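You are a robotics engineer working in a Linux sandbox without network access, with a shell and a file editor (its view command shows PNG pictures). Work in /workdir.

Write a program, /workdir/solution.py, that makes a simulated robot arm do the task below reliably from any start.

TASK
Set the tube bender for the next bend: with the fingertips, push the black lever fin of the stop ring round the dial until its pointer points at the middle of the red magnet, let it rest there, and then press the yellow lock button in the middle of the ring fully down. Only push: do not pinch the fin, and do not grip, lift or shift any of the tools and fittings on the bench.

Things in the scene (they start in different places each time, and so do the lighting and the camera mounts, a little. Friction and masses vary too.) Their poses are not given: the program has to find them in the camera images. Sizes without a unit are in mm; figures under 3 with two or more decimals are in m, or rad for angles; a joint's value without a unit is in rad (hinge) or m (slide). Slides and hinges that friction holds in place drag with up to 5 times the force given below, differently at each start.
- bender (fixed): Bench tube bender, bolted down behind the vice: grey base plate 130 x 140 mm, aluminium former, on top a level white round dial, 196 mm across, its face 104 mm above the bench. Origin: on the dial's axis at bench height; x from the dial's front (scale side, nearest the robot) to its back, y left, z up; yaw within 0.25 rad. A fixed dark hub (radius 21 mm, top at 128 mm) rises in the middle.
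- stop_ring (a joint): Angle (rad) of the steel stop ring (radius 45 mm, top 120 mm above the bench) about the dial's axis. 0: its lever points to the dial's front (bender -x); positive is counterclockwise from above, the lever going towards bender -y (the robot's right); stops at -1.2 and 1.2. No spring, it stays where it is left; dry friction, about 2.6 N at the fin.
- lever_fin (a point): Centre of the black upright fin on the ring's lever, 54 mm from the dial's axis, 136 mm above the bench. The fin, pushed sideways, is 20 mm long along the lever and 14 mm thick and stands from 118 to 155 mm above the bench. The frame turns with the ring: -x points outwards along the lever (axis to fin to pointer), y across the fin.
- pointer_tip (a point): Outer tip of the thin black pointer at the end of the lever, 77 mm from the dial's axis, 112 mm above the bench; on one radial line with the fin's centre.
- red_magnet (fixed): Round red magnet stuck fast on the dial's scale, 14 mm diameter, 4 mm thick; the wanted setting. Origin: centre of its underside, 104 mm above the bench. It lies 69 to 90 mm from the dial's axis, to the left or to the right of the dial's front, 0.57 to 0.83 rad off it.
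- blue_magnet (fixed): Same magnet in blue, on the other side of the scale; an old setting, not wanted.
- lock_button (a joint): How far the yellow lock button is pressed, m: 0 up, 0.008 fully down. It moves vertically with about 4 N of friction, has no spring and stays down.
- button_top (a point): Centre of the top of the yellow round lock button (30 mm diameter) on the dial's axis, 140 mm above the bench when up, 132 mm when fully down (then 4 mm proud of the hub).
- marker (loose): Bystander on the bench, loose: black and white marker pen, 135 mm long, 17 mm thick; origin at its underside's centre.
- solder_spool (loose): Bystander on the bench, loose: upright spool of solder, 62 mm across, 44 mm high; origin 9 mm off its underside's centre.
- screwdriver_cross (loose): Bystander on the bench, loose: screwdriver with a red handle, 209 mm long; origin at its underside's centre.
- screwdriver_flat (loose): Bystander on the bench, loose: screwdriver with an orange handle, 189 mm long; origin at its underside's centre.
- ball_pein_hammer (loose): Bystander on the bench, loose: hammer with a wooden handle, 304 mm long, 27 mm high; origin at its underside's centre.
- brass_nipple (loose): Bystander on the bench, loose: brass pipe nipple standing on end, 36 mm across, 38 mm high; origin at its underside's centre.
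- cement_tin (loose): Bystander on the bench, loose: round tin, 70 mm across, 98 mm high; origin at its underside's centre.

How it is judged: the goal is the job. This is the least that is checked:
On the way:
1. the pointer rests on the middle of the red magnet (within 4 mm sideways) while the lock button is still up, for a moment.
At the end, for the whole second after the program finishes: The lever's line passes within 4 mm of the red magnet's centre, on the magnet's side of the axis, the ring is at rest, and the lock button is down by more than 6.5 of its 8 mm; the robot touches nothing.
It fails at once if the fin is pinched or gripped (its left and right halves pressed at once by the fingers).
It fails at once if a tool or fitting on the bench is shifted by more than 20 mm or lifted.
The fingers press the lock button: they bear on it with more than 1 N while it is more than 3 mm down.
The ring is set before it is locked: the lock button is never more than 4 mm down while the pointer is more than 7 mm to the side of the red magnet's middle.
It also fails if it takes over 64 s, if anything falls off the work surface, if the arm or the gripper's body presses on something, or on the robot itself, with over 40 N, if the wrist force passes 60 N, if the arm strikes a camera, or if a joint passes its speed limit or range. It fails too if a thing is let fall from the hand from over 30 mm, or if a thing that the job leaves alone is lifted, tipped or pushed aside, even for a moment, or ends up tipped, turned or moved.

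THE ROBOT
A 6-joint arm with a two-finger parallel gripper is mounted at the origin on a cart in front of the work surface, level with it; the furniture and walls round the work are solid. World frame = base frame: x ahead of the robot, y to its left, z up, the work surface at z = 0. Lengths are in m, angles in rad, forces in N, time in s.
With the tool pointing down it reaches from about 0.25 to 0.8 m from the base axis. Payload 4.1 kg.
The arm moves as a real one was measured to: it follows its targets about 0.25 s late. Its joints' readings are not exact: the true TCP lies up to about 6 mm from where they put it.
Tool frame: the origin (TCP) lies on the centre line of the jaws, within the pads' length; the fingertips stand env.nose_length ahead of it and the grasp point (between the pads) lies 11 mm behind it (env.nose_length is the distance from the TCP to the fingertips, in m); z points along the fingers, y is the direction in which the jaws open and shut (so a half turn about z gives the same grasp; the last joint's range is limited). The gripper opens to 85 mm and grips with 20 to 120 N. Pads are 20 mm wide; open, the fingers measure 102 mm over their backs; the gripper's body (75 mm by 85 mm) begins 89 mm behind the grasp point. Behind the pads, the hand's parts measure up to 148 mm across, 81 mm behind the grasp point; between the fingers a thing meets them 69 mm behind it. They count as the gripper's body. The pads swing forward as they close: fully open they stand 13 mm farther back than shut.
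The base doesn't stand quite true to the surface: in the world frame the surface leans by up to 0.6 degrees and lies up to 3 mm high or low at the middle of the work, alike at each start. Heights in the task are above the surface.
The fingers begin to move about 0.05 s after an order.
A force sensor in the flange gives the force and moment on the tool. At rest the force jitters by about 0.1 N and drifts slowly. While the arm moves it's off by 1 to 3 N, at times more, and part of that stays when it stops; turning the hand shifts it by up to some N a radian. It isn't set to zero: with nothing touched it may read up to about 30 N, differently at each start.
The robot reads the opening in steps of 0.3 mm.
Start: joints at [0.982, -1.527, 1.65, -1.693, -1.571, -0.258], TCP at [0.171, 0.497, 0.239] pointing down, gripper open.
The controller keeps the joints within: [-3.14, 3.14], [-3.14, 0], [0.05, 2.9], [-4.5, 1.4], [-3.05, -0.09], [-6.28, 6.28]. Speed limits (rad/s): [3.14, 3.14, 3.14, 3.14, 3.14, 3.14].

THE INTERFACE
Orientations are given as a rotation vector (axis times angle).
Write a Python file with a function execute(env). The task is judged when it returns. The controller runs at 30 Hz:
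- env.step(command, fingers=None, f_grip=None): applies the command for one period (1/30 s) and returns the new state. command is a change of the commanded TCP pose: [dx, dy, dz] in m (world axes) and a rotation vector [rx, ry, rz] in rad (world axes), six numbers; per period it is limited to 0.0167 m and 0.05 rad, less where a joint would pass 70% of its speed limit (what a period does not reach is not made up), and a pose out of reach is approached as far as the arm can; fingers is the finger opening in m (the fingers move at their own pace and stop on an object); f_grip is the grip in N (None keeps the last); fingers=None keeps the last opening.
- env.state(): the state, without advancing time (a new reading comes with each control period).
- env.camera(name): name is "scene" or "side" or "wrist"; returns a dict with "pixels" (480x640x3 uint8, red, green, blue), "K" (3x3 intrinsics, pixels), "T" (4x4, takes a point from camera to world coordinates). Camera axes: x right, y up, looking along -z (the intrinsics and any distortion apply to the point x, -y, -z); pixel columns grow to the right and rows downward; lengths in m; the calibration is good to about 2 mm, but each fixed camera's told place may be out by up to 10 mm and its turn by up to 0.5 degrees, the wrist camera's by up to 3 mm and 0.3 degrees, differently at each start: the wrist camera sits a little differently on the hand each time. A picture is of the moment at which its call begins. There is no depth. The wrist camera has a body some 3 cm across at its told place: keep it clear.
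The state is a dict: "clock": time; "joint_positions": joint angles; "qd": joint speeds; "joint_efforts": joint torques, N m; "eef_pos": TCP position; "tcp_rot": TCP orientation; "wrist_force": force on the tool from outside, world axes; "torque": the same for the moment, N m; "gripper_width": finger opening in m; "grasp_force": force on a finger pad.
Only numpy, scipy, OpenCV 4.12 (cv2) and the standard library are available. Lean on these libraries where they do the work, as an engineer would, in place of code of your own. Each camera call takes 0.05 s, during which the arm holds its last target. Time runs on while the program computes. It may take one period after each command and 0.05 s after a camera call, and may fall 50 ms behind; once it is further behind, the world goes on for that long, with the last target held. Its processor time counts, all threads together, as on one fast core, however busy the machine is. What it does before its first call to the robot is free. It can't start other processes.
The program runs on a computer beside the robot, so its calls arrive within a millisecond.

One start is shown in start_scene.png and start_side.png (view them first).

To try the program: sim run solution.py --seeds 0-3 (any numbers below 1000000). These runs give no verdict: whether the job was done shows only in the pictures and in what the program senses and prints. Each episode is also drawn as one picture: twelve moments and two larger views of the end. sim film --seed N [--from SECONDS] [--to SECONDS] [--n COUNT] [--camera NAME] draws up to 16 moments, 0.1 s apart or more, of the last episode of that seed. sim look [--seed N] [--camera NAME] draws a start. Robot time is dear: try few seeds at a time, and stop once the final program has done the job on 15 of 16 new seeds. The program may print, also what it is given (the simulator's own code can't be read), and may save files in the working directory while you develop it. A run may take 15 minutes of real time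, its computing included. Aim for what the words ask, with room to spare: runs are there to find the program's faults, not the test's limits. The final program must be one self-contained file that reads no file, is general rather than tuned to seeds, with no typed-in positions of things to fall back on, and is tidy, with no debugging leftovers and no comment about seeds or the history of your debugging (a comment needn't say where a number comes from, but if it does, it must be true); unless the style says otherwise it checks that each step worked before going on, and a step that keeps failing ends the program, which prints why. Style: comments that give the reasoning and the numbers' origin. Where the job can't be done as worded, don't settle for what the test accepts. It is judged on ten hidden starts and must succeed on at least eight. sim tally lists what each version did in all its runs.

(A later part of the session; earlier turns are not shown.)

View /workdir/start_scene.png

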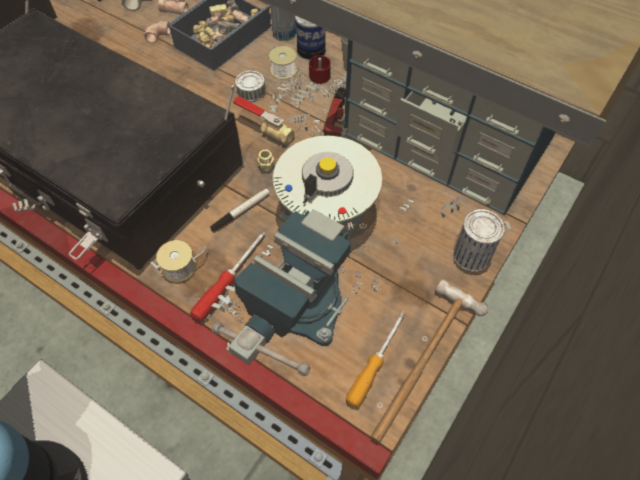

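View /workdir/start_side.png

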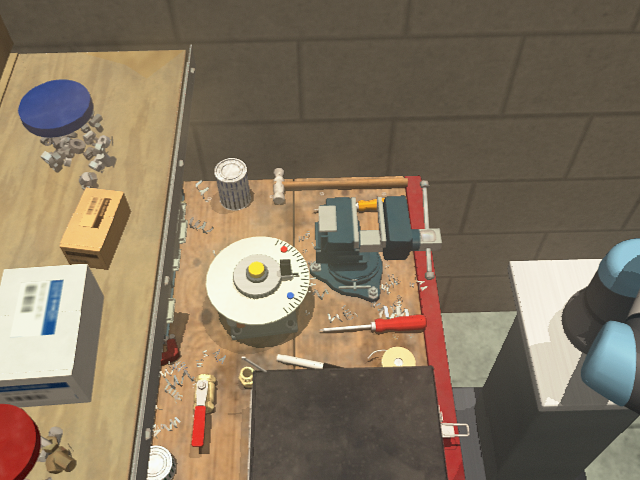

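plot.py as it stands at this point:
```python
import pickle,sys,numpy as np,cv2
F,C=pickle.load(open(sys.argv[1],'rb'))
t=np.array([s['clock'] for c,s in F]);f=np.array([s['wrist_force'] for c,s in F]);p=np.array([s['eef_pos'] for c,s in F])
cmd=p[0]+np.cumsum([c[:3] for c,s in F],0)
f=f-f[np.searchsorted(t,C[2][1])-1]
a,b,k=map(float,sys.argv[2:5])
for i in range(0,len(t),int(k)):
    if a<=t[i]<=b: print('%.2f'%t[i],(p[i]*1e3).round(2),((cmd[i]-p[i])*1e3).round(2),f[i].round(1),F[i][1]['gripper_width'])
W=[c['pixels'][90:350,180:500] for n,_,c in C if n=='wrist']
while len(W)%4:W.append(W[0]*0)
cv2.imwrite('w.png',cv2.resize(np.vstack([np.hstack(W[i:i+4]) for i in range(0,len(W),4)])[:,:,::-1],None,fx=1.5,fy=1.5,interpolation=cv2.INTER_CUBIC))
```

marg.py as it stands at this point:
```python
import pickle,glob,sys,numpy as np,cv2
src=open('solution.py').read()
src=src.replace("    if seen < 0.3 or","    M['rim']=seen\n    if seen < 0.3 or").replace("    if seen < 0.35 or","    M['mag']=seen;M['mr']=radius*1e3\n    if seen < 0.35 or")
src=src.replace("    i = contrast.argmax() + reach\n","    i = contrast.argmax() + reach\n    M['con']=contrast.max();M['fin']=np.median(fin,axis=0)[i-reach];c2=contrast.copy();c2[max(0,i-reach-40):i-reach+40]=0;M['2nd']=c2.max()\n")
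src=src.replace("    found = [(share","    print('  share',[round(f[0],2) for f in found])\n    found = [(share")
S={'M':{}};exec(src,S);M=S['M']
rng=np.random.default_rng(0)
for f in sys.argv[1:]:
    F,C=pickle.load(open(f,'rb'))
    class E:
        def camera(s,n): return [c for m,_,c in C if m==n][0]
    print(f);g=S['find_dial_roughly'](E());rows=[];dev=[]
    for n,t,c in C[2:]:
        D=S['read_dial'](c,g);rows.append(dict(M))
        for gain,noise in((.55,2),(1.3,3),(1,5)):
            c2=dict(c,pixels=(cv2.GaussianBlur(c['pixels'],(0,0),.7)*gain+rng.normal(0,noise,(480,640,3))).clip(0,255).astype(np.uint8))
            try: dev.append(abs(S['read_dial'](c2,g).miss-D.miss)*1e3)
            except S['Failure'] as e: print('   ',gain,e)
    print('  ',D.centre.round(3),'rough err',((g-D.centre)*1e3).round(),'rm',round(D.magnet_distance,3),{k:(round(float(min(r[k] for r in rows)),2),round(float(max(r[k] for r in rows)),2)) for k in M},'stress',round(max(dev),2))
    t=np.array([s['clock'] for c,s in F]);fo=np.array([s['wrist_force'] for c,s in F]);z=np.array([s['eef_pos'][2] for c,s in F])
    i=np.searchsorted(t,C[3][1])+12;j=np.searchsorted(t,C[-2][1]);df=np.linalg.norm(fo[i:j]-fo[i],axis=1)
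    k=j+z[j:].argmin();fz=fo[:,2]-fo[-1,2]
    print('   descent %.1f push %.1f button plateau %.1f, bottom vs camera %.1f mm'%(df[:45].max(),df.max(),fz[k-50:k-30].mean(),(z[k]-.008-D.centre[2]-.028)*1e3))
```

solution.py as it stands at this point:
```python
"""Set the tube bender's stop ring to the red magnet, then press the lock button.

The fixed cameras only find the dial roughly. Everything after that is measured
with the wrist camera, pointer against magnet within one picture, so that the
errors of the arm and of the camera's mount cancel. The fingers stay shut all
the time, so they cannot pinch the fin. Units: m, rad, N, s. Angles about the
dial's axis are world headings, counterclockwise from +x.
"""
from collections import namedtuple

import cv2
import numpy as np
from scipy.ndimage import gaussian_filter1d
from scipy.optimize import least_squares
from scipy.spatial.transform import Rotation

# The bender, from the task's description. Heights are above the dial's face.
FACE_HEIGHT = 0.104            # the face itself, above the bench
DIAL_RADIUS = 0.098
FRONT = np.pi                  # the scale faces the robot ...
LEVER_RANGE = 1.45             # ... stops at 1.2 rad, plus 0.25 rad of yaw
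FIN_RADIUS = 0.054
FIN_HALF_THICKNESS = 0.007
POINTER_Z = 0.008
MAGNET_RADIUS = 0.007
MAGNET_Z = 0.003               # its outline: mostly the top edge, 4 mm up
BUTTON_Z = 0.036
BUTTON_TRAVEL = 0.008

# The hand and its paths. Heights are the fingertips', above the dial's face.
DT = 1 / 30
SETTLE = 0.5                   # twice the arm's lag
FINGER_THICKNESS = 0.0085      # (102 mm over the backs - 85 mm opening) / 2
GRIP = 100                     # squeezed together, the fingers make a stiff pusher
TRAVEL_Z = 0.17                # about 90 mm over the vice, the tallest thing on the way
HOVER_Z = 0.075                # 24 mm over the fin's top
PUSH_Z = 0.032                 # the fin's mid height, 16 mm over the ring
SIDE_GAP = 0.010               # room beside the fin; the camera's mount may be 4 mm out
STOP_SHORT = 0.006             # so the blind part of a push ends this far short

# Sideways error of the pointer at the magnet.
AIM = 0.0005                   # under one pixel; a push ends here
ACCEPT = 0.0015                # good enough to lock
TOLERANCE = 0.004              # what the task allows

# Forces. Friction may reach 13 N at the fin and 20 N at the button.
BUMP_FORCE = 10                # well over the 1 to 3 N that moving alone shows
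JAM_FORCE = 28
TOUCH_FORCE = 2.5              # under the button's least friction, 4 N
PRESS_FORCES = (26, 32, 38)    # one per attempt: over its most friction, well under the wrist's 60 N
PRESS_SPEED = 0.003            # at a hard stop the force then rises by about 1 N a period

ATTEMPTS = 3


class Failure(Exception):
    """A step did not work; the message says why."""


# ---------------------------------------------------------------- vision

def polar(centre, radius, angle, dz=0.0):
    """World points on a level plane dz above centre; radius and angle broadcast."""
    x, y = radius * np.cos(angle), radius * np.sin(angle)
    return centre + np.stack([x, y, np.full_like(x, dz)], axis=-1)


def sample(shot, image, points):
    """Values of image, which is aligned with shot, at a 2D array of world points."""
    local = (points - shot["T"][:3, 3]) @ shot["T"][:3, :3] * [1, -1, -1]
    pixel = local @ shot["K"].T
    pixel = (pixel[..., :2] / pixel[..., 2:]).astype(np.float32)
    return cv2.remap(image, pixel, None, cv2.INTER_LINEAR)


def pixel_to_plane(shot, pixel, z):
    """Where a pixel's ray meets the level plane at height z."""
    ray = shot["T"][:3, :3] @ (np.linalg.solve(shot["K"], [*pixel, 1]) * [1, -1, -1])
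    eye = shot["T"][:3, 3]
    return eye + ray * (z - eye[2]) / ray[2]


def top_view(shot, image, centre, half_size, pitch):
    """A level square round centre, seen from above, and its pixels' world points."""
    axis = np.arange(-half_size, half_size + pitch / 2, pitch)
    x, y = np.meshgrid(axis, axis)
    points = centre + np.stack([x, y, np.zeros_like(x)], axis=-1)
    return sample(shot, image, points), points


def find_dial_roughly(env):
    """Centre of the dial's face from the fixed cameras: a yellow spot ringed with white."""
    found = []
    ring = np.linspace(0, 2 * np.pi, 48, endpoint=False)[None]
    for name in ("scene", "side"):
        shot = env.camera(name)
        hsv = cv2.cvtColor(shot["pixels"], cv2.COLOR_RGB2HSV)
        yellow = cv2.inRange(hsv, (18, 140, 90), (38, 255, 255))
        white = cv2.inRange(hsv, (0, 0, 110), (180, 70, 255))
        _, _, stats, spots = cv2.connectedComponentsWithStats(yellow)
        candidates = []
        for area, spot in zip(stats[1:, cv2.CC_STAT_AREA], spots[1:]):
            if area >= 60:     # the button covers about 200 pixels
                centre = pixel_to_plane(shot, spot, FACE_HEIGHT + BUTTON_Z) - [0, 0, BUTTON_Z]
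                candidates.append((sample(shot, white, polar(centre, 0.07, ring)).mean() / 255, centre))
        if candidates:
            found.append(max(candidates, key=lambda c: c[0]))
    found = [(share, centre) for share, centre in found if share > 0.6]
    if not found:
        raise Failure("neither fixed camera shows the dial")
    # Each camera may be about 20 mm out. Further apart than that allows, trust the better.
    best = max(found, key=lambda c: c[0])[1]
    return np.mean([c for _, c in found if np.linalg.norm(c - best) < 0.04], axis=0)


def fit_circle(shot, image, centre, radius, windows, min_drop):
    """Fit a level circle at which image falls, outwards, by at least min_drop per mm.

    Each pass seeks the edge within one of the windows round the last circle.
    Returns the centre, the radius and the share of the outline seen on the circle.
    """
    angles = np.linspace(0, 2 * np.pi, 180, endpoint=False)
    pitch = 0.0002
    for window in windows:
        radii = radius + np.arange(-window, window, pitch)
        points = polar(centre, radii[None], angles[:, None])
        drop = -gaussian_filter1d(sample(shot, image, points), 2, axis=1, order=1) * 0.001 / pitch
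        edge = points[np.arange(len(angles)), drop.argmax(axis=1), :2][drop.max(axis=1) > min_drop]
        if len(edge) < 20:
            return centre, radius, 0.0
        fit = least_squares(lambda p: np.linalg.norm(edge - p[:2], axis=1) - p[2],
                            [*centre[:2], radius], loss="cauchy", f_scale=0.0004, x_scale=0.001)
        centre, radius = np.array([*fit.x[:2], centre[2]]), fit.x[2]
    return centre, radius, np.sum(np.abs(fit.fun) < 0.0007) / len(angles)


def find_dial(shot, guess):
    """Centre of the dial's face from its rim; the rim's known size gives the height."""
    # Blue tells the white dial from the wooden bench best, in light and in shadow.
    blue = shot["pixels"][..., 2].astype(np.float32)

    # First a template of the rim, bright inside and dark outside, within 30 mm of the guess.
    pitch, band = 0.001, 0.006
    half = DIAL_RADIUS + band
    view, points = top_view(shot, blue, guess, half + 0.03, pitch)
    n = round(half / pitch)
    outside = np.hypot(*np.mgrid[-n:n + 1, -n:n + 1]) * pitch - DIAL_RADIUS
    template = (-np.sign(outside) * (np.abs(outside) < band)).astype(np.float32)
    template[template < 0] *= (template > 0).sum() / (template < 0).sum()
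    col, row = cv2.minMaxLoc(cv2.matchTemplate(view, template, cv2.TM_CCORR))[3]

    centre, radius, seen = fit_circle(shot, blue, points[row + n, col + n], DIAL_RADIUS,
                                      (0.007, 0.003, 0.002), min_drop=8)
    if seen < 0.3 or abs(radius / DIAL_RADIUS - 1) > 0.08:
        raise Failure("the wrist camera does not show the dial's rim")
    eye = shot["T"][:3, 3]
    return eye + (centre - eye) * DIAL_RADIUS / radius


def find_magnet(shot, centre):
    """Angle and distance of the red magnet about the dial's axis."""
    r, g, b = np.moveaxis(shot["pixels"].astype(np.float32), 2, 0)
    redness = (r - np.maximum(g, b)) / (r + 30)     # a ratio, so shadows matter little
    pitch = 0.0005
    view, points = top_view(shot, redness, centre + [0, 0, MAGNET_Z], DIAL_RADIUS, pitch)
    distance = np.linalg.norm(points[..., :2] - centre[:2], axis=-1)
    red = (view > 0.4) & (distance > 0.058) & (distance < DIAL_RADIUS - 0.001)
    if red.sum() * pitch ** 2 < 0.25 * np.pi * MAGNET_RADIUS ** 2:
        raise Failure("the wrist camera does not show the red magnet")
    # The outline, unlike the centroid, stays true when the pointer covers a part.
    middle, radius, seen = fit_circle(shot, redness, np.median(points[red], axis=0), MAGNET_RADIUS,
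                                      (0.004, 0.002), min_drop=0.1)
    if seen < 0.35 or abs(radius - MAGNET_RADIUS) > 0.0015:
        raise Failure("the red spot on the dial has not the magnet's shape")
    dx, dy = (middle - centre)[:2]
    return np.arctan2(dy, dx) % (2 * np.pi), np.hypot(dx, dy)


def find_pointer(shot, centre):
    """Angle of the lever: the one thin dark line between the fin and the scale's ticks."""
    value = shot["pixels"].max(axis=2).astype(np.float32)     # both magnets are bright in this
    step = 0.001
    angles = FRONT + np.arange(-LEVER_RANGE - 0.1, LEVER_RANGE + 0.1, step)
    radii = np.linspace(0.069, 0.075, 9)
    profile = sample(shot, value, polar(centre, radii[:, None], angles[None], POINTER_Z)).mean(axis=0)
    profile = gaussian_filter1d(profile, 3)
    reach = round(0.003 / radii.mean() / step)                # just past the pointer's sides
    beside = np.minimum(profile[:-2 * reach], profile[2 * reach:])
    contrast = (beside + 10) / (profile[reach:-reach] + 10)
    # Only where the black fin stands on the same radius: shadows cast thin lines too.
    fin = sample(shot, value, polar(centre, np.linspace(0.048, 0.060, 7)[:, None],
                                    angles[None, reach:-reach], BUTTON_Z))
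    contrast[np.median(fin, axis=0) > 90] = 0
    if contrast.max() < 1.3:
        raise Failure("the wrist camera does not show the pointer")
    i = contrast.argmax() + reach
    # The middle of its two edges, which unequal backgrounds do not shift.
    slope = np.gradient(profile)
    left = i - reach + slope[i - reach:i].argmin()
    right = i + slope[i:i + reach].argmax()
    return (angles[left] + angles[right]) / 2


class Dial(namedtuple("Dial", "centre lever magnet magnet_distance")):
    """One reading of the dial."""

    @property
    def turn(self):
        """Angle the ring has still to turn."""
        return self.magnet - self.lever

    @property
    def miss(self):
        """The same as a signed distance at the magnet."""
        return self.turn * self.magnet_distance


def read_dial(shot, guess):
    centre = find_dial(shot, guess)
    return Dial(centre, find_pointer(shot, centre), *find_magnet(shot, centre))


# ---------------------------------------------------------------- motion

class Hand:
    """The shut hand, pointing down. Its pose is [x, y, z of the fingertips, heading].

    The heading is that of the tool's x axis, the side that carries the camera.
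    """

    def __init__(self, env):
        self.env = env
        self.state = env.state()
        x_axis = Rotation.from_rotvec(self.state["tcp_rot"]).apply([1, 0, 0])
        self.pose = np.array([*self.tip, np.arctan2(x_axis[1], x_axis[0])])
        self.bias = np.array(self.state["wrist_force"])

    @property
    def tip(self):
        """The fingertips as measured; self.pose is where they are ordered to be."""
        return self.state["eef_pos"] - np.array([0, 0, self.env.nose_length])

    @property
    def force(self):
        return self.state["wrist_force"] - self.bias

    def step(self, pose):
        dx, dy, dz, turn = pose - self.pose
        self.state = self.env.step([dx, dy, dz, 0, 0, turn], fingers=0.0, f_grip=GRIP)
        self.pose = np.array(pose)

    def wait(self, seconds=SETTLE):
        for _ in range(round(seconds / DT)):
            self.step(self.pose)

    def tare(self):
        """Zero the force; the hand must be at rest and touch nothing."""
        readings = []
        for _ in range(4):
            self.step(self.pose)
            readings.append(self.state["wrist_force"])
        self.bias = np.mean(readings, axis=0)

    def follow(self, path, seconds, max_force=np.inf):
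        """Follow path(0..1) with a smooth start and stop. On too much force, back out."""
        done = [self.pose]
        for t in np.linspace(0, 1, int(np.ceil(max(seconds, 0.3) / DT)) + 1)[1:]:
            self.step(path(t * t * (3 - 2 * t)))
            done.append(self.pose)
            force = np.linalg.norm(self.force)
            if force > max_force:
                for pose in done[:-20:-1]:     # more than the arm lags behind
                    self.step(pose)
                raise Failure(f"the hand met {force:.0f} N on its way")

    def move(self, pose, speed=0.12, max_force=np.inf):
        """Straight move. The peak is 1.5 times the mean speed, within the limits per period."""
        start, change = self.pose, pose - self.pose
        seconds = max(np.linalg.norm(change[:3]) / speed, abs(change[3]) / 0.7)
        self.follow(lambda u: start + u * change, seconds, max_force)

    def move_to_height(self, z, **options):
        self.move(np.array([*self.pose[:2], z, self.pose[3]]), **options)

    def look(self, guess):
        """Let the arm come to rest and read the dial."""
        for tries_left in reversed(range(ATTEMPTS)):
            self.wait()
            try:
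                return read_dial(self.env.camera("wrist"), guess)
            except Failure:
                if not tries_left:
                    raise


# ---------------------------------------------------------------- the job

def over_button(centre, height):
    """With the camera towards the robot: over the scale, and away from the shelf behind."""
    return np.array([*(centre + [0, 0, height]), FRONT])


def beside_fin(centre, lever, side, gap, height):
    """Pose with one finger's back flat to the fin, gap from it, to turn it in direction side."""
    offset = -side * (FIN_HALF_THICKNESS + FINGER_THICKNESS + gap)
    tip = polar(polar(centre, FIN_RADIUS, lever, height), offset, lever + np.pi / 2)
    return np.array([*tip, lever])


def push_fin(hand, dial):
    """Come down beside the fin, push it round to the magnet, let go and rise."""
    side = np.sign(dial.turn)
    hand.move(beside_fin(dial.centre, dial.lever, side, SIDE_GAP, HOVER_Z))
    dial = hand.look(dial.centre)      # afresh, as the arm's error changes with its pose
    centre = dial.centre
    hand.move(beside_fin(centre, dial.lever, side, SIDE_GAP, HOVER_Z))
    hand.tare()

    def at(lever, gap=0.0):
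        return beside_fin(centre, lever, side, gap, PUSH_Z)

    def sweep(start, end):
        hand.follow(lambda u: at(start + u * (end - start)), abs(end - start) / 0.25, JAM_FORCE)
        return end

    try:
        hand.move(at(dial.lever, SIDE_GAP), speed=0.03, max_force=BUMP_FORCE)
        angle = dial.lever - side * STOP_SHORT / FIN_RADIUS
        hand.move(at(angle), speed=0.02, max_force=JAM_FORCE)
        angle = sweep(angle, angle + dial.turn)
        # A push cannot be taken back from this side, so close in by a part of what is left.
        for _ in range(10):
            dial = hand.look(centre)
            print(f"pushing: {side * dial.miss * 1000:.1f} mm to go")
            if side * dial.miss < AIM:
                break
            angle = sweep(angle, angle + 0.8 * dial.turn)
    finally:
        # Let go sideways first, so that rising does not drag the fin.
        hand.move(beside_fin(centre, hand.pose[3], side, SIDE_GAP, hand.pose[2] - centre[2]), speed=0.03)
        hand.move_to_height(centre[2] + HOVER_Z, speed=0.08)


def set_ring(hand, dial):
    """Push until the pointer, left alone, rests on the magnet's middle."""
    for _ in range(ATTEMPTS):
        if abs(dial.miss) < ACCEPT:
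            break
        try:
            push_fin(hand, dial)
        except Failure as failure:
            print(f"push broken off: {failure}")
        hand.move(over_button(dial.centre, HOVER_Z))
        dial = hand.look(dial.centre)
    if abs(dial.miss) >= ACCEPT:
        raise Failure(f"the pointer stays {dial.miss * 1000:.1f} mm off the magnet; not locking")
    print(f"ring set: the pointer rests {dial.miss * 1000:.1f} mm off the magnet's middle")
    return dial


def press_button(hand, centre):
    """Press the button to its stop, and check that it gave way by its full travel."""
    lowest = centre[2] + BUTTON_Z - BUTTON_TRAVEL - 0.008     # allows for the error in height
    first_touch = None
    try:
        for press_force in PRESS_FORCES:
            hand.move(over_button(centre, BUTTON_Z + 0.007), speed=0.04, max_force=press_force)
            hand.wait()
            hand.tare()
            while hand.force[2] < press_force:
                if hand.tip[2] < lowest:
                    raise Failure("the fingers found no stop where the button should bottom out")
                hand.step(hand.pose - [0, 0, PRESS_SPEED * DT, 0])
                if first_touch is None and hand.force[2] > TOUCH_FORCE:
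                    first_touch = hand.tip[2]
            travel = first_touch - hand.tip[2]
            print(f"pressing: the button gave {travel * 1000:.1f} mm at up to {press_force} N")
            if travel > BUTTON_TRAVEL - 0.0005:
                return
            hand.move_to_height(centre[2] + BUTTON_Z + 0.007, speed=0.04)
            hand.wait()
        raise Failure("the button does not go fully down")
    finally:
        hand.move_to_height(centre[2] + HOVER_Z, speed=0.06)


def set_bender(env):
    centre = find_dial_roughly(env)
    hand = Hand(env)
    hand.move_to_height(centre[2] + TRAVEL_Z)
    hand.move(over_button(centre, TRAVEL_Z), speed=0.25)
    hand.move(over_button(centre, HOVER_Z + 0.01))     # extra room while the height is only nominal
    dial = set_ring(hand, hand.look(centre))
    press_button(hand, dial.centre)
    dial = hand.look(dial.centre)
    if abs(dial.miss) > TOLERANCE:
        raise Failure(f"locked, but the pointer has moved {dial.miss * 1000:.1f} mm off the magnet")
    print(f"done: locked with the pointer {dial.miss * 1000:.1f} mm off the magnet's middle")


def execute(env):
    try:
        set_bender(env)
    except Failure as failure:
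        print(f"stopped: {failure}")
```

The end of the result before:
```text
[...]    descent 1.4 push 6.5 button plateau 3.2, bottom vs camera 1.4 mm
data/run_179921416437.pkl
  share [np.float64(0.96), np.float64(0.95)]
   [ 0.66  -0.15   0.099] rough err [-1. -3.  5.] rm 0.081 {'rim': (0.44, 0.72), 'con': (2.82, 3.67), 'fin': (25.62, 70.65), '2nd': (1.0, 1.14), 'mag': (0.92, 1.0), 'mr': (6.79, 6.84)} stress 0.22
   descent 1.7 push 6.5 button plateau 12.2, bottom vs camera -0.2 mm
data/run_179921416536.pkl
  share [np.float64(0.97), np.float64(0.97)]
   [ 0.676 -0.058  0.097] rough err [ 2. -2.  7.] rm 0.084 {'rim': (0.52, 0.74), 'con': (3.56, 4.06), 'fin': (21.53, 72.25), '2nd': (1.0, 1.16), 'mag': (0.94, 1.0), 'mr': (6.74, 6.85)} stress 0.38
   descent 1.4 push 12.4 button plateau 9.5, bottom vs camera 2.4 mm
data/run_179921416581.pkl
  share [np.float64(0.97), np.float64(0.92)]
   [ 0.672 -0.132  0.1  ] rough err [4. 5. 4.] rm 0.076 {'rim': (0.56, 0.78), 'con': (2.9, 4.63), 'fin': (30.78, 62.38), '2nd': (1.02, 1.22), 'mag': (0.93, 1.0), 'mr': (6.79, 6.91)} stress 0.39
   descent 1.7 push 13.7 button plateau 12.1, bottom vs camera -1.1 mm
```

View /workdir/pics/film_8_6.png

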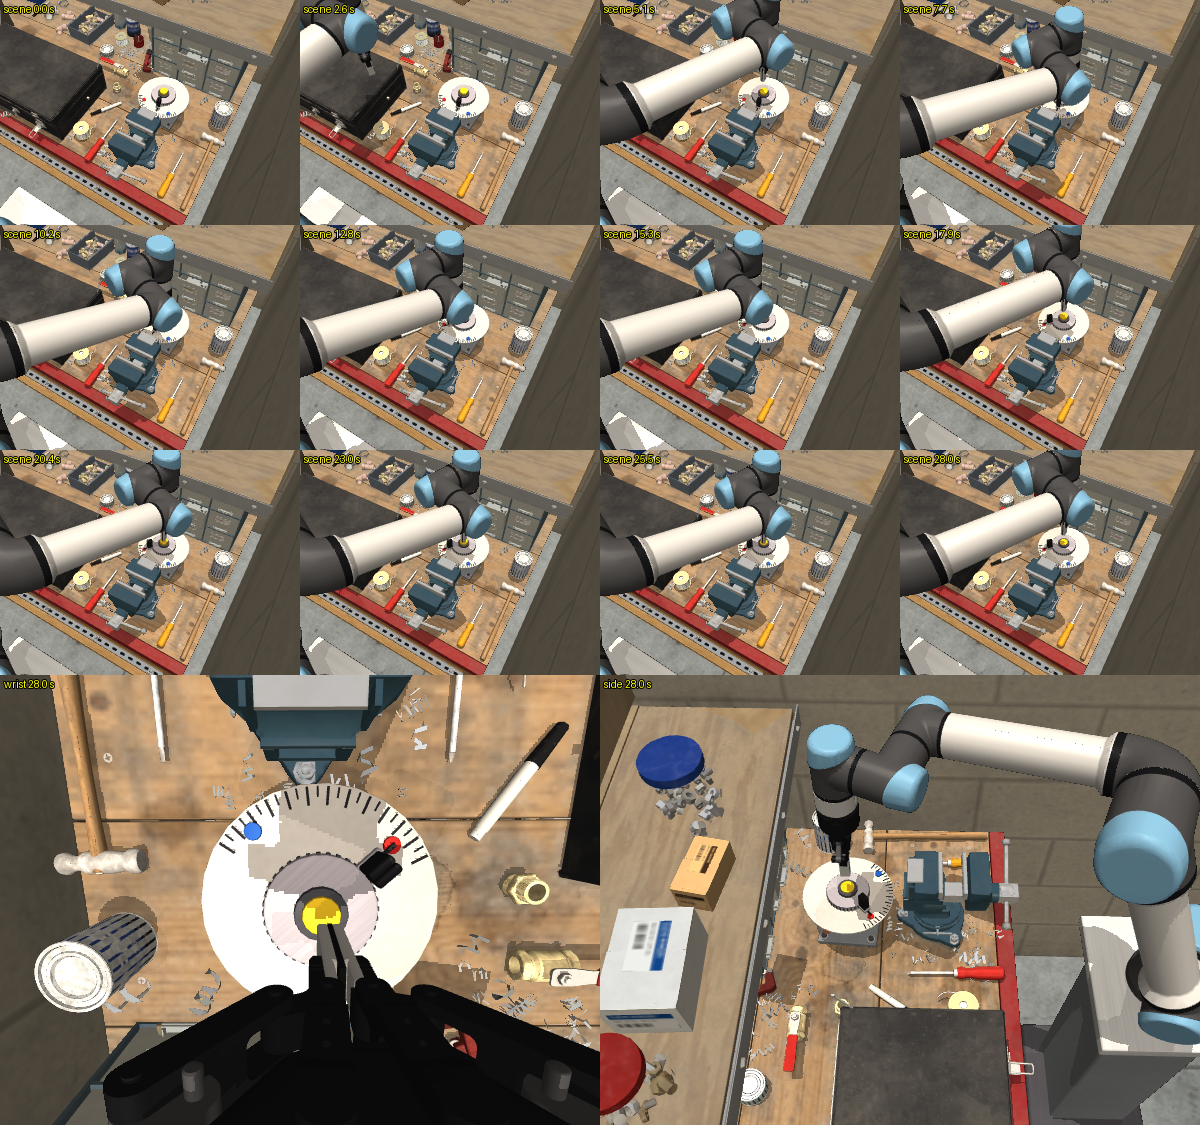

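```bash
cd /workdir; python3 - <<'E'
s=open('solution.py').read()
def rep(a,b):
    global s
    assert s.count(a)==1,a
    s=s.replace(a,b)
rep('import gaussian_filter1d','import gaussian_filter1d, minimum_filter1d')
rep('''    contrast[np.median(fin, axis=0) > 90] = 0
    if contrast.max() < 1.3:''','''    fin = minimum_filter1d(np.median(fin, axis=0), 3 * reach)  # wider than a glint on its top
    contrast[fin > 90] = 0
    if contrast.max() < 1.5:                                  # the pointer gives about 3''')
rep("TOUCH_FORCE = 2.5              # under the button's least friction, 4 N","TOUCH_FORCE = 1.5              # about half of a light button's friction")
rep("    first_touch = None\n","    first_touch = lowest\n")
rep('''            hand.tare()
            while hand.force[2] < press_force:
''','''            hand.tare()
            last_free = hand.tip[2]
            while hand.force[2] < press_force:
''')
rep('''                hand.step(hand.pose - [0, 0, PRESS_SPEED * DT, 0])
                if first_touch is None and hand.force[2] > TOUCH_FORCE:
                    first_touch = hand.tip[2]
''','''                if hand.force[2] < TOUCH_FORCE:
                    last_free = hand.tip[2]
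                hand.step(hand.pose - [0, 0, PRESS_SPEED * DT, 0])
            first_touch = max(first_touch, last_free)
''')
open('solution.py','w').write(s)
E
sed -i "s/M\['fin'\]=np.median(fin,axis=0)\[i-reach\]/M['fin']=fin[i-reach]/" marg.py; python3 marg.py data/run* | grep -v share
cat solution.py > dev.py; cat >> dev.py <<'E'
_push=push_fin
def push_fin(hand,dial,n=[0]):
    global STOP_SHORT
    STOP_SHORT=0.006
    if not n[0]:
        n[0]=1; hand_look=hand.look
        def look(g):
            d=hand_look(g); hand.look=hand_look
            return d._replace(magnet=d.magnet+np.sign(d.turn)*0.2)
        hand.look=look
    _push(hand,dial)
PRESS_FORCES=(3,26,32)
E
cat rec.txt >> dev.py; sim run dev.py --seeds 7; python3 plot.py $(ls data/run*|tail -1) 0 0 5
```

View /workdir/w.png

```text
data/run_179921409174.pkl
   [ 0.676 -0.145  0.099] rough err [-6.  4.  5.] rm 0.076 {'rim': (0.54, 0.77), 'con': (2.73, 4.15), 'fin': (24.9, 28.16), '2nd': (1.0, 1.13), 'mag': (0.94, 1.0), 'mr': (6.74, 6.96)} stress 1.1
   descent 1.3 push 10.8 button plateau 11.3, bottom vs camera 0.3 mm
data/run_179921416427.pkl
   [ 0.667 -0.139  0.098] rough err [-0.  9.  6.] rm 0.081 {'rim': (0.55, 0.81), 'con': (2.8, 4.98), 'fin': (19.8, 22.0), '2nd': (1.0, 1.31), 'mag': (0.93, 1.0), 'mr': (6.67, 6.8)} stress 0.12
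   descent 1.4 push 6.5 button plateau 3.2, bottom vs camera 1.4 mm
data/run_179921416437.pkl
   [ 0.66  -0.15   0.099] rough err [-1. -3.  5.] rm 0.081 {'rim': (0.44, 0.72), 'con': (2.82, 3.67), 'fin': (25.0, 26.0), '2nd': (1.0, 1.14), 'mag': (0.92, 1.0), 'mr': (6.79, 6.84)} stress 0.22
   descent 1.7 push 6.5 button plateau 12.2, bottom vs camera -0.2 mm
data/run_179921416536.pkl
   [ 0.676 -0.058  0.097] rough err [ 2. -2.  7.] rm 0.084 {'rim': (0.52, 0.74), 'con': (3.56, 4.06), 'fin': (19.09, 22.0), '2nd': (1.0, 1.16), 'mag': (0.94, 1.0), 'mr': (6.74, 6.85)} stress 0.38
   descent 1.4 push 12.4 button plateau 9.5, bottom vs camera 2.4 mm
data/run_179921416581.pkl
   [ 0.672 -0.132  0.1  ] rough err [4. 5. 4.] rm 0.076 {'rim': (0.56, 0.78), 'con': (2.9, 4.63), 'fin': (20.29, 26.41), '2nd': (1.02, 1.22), 'mag': (0.93, 1.0), 'mr': (6.79, 6.91)} stress 0.39
   descent 1.7 push 13.7 button plateau 12.1, bottom vs camera -1.1 mm
seed 7: ran (39.58 s, 0.32 s of it while the program computed)
  peaks (forces smoothed over 0.04 s; joint_speed as a share of its limit): {'wrist_N': 30.32, 'joint_speed': 0.53}
  printed:
    pushing: -5.0 mm to go
    pushing: 4.8 mm to go
    pushing: 4.7 mm to go
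    pushing: 3.7 mm to go
    pushing: 0.7 mm to go
    pushing: 0.1 mm to go
    ring set: the pointer rests -0.2 mm off the magnet's middle
    pressing: the button gave 0.1 mm at up to 3 N
    pressing: the button gave 8.6 mm at up to 26 N
    done: locked with the pointer -0.2 mm off the magnet's middle
    data/run_179921426940.pkl
seed 7 drawn, picture: /workdir/pics/film_9_7.png
1 run
```

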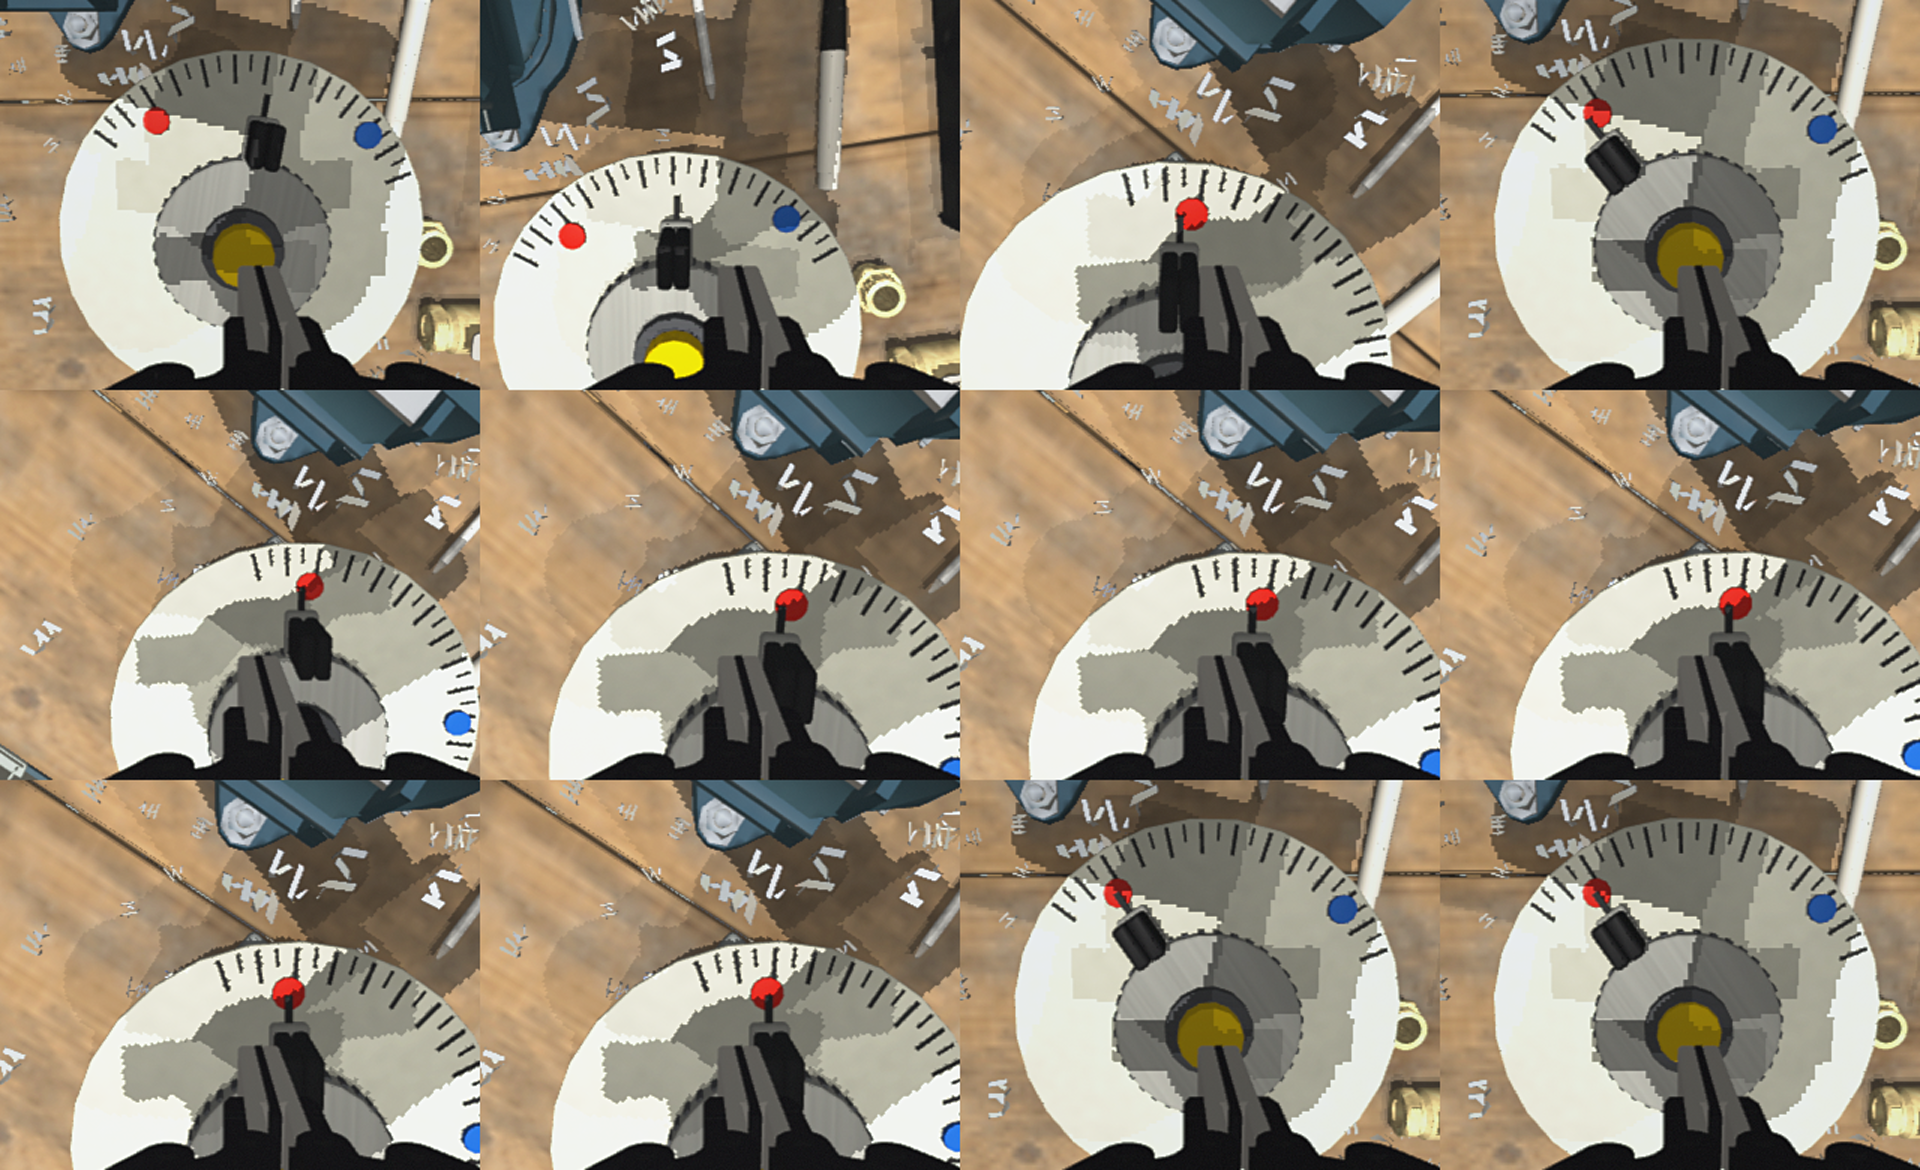

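```bash
cd /workdir; sed -n '285,400p' solution.py; sim run solution.py --seeds 100-107
```

```text

    def look(self, guess):
        """Let the arm come to rest and read the dial."""
        for tries_left in reversed(range(ATTEMPTS)):
            self.wait()
            try:
                return read_dial(self.env.camera("wrist"), guess)
            except Failure:
                if not tries_left:
                    raise


# ---------------------------------------------------------------- the job

def over_button(centre, height):
    """With the camera towards the robot: over the scale, and away from the shelf behind."""
    return np.array([*(centre + [0, 0, height]), FRONT])


def beside_fin(centre, lever, side, gap, height):
    """Pose with one finger's back flat to the fin, gap from it, to turn it in direction side."""
    offset = -side * (FIN_HALF_THICKNESS + FINGER_THICKNESS + gap)
    tip = polar(polar(centre, FIN_RADIUS, lever, height), offset, lever + np.pi / 2)
    return np.array([*tip, lever])


def push_fin(hand, dial):
    """Come down beside the fin, push it round to the magnet, let go and rise."""
    side = np.sign(dial.turn)
    hand.move(beside_fin(dial.centre, dial.lever, side, SIDE_GAP, HOVER_Z))
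    dial = hand.look(dial.centre)      # afresh, as the arm's error changes with its pose
    centre = dial.centre
    hand.move(beside_fin(centre, dial.lever, side, SIDE_GAP, HOVER_Z))
    hand.tare()

    def at(lever, gap=0.0):
        return beside_fin(centre, lever, side, gap, PUSH_Z)

    def sweep(start, end):
        hand.follow(lambda u: at(start + u * (end - start)), abs(end - start) / 0.25, JAM_FORCE)
        return end

    try:
        hand.move(at(dial.lever, SIDE_GAP), speed=0.03, max_force=BUMP_FORCE)
        angle = dial.lever - side * STOP_SHORT / FIN_RADIUS
        hand.move(at(angle), speed=0.02, max_force=JAM_FORCE)
        angle = sweep(angle, angle + dial.turn)
        # A push cannot be taken back from this side, so close in by a part of what is left.
        for _ in range(10):
            dial = hand.look(centre)
            print(f"pushing: {side * dial.miss * 1000:.1f} mm to go")
            if side * dial.miss < AIM:
                break
            angle = sweep(angle, angle + 0.8 * dial.turn)
    finally:
        # Let go sideways first, so that rising does not drag the fin.
        hand.move(beside_fin(centre, hand.pose[3], side, SIDE_GAP, hand.pose[2] - centre[2]), speed=0.03)
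        hand.move_to_height(centre[2] + HOVER_Z, speed=0.08)


def set_ring(hand, dial):
    """Push until the pointer, left alone, rests on the magnet's middle."""
    for _ in range(ATTEMPTS):
        if abs(dial.miss) < ACCEPT:
            break
        try:
            push_fin(hand, dial)
        except Failure as failure:
            print(f"push broken off: {failure}")
        hand.move(over_button(dial.centre, HOVER_Z))
        dial = hand.look(dial.centre)
    if abs(dial.miss) >= ACCEPT:
        raise Failure(f"the pointer stays {dial.miss * 1000:.1f} mm off the magnet; not locking")
    print(f"ring set: the pointer rests {dial.miss * 1000:.1f} mm off the magnet's middle")
    return dial


def press_button(hand, centre):
    """Press the button to its stop, and check that it gave way by its full travel."""
    lowest = centre[2] + BUTTON_Z - BUTTON_TRAVEL - 0.008     # allows for the error in height
    first_touch = lowest
    try:
        for press_force in PRESS_FORCES:
            hand.move(over_button(centre, BUTTON_Z + 0.007), speed=0.04, max_force=press_force)
            hand.wait()
            hand.tare()
            last_free = hand.tip[2]
            while hand.force[2] < press_force:
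                if hand.tip[2] < lowest:
                    raise Failure("the fingers found no stop where the button should bottom out")
                if hand.force[2] < TOUCH_FORCE:
                    last_free = hand.tip[2]
                hand.step(hand.pose - [0, 0, PRESS_SPEED * DT, 0])
            first_touch = max(first_touch, last_free)
            travel = first_touch - hand.tip[2]
            print(f"pressing: the button gave {travel * 1000:.1f} mm at up to {press_force} N")
            if travel > BUTTON_TRAVEL - 0.0005:
                return
            hand.move_to_height(centre[2] + BUTTON_Z + 0.007, speed=0.04)
            hand.wait()
        raise Failure("the button does not go fully down")
    finally:
        hand.move_to_height(centre[2] + HOVER_Z, speed=0.06)


def set_bender(env):
    centre = find_dial_roughly(env)
    hand = Hand(env)
    hand.move_to_height(centre[2] + TRAVEL_Z)
    hand.move(over_button(centre, TRAVEL_Z), speed=0.25)
    hand.move(over_button(centre, HOVER_Z + 0.01))     # extra room while the height is only nominal
    dial = set_ring(hand, hand.look(centre))
    press_button(hand, dial.centre)
    dial = hand.look(dial.centre)
    if abs(dial.miss) > TOLERANCE:
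        raise Failure(f"locked, but the pointer has moved {dial.miss * 1000:.1f} mm off the magnet")
seed 100: ran (26.62 s)
  peaks (forces smoothed over 0.04 s; joint_speed as a share of its limit): {'wrist_N': 31.33, 'joint_speed': 0.52}
  printed:
    pushing: 8.8 mm to go
    pushing: 1.5 mm to go
    pushing: 0.2 mm to go
    ring set: the pointer rests -0.2 mm off the magnet's middle
    pressing: the button gave 8.5 mm at up to 26 N
    done: locked with the pointer -0.3 mm off the magnet's middle
seed 101: ran (27.48 s)
  peaks (forces smoothed over 0.04 s; joint_speed as a share of its limit): {'wrist_N': 30.96, 'joint_speed': 0.51}
  printed:
    pushing: 9.7 mm to go
    pushing: 1.7 mm to go
    pushing: 0.2 mm to go
    ring set: the pointer rests 0.1 mm off the magnet's middle
    pressing: the button gave 8.6 mm at up to 26 N
    done: locked with the pointer 0.1 mm off the magnet's middle
seed 102: ran (25.08 s)
  peaks (forces smoothed over 0.04 s; joint_speed as a share of its limit): {'wrist_N': 30.65, 'joint_speed': 0.53}
  printed:
    pushing: 12.0 mm to go
    pushing: 2.3 mm to go
    pushing: 0.4 mm to go
    ring set: the pointer rests 0.3 mm off the magnet's middle
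    pressing: the button gave 8.5 mm at up to 26 N
    done: locked with the pointer 0.3 mm off the magnet's middle
seed 103: ran (26.08 s)
  peaks (forces smoothed over 0.04 s; joint_speed as a share of its limit): {'wrist_N': 31.92, 'joint_speed': 0.52}
  printed:
    pushing: 6.0 mm to go
    pushing: 1.4 mm to go
    pushing: 0.3 mm to go
    ring set: the pointer rests -0.3 mm off the magnet's middle
    pressing: the button gave 8.5 mm at up to 26 N
    done: locked with the pointer -0.3 mm off the magnet's middle
seed 104: ran (26.62 s)
  peaks (forces smoothed over 0.04 s; joint_speed as a share of its limit): {'wrist_N': 30.49, 'joint_speed': 0.53}
  printed:
    pushing: 10.3 mm to go
    pushing: 2.0 mm to go
    pushing: 0.3 mm to go
    ring set: the pointer rests -0.0 mm off the magnet's middle
    pressing: the button gave 8.6 mm at up to 26 N
    done: locked with the pointer -0.1 mm off the magnet's middle
seed 105: ran (26.48 s)
  peaks (forces smoothed over 0.04 s; joint_speed as a share of its limit): {'wrist_N': 30.62, 'joint_speed': 0.53}
  printed:
    pushing: 14.4 mm to go
    pushing: 2.6 mm to go
    pushing: 0.4 mm to go
    ring set: the pointer rests 0.2 mm off the magnet's middle
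    pressing: the button gave 8.6 mm at up to 26 N
    done: locked with the pointer 0.2 mm off the magnet's middle
seed 106: ran (33.37 s)
  peaks (forces smoothed over 0.04 s; joint_speed as a share of its limit): {'wrist_N': 4.29, 'joint_speed': 0.5}
  printed:
    push broken off: the wrist camera does not show the pointer
    push broken off: the wrist camera does not show the pointer
    push broken off: the wrist camera does not show the pointer
    stopped: the pointer stays -8.8 mm off the magnet; not locking
seed 107: ran (25.82 s)
  peaks (forces smoothed over 0.04 s; joint_speed as a share of its limit): {'wrist_N': 29.87, 'joint_speed': 0.52}
  printed:
    pushing: 13.2 mm to go
    pushing: 2.4 mm to go
    pushing: 0.3 mm to go
    ring set: the pointer rests 0.1 mm off the magnet's middle
    pressing: the button gave 8.5 mm at up to 26 N
    done: locked with the pointer 0.1 mm off the magnet's middle
seed 100 drawn, picture: /workdir/pics/film_17_100.png
seed 101 drawn, picture: /workdir/pics/film_17_101.png
seed 102 drawn, picture: /workdir/pics/film_17_102.png
seed 103 drawn, picture: /workdir/pics/film_17_103.png
seed 104 drawn, picture: /workdir/pics/film_17_104.png
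seed 105 drawn, picture: /workdir/pics/film_17_105.png
seed 106 drawn, picture: /workdir/pics/film_17_106.png
seed 107 drawn, picture: /workdir/pics/film_17_107.png
8 run
```

```bash
cd /workdir; cat solution.py rec.txt > dev.py; sim run dev.py --seeds 106|tail -4; f=$(ls data/run*|tail -1); python3 - $f <<'E'
import pickle,sys,numpy as np,cv2
F,C=pickle.load(open(sys.argv[1],'rb'))
W=[c['pixels'][110:350,200:480] for n,_,c in C if n=='wrist']
W=[W[i] for i in (0,1,2,5,6,7)]
cv2.imwrite('w.png',cv2.resize(np.vstack([np.hstack(W[:3]),np.hstack(W[3:])])[:,:,::-1],None,fx=2.3,fy=2.3,interpolation=cv2.INTER_CUBIC))
E
```

View /workdir/w.png

```text
    stopped: the pointer stays -8.8 mm off the magnet; not locking
    data/run_179921440243.pkl
seed 106 drawn, picture: /workdir/pics/film_18_106.png
1 run
```

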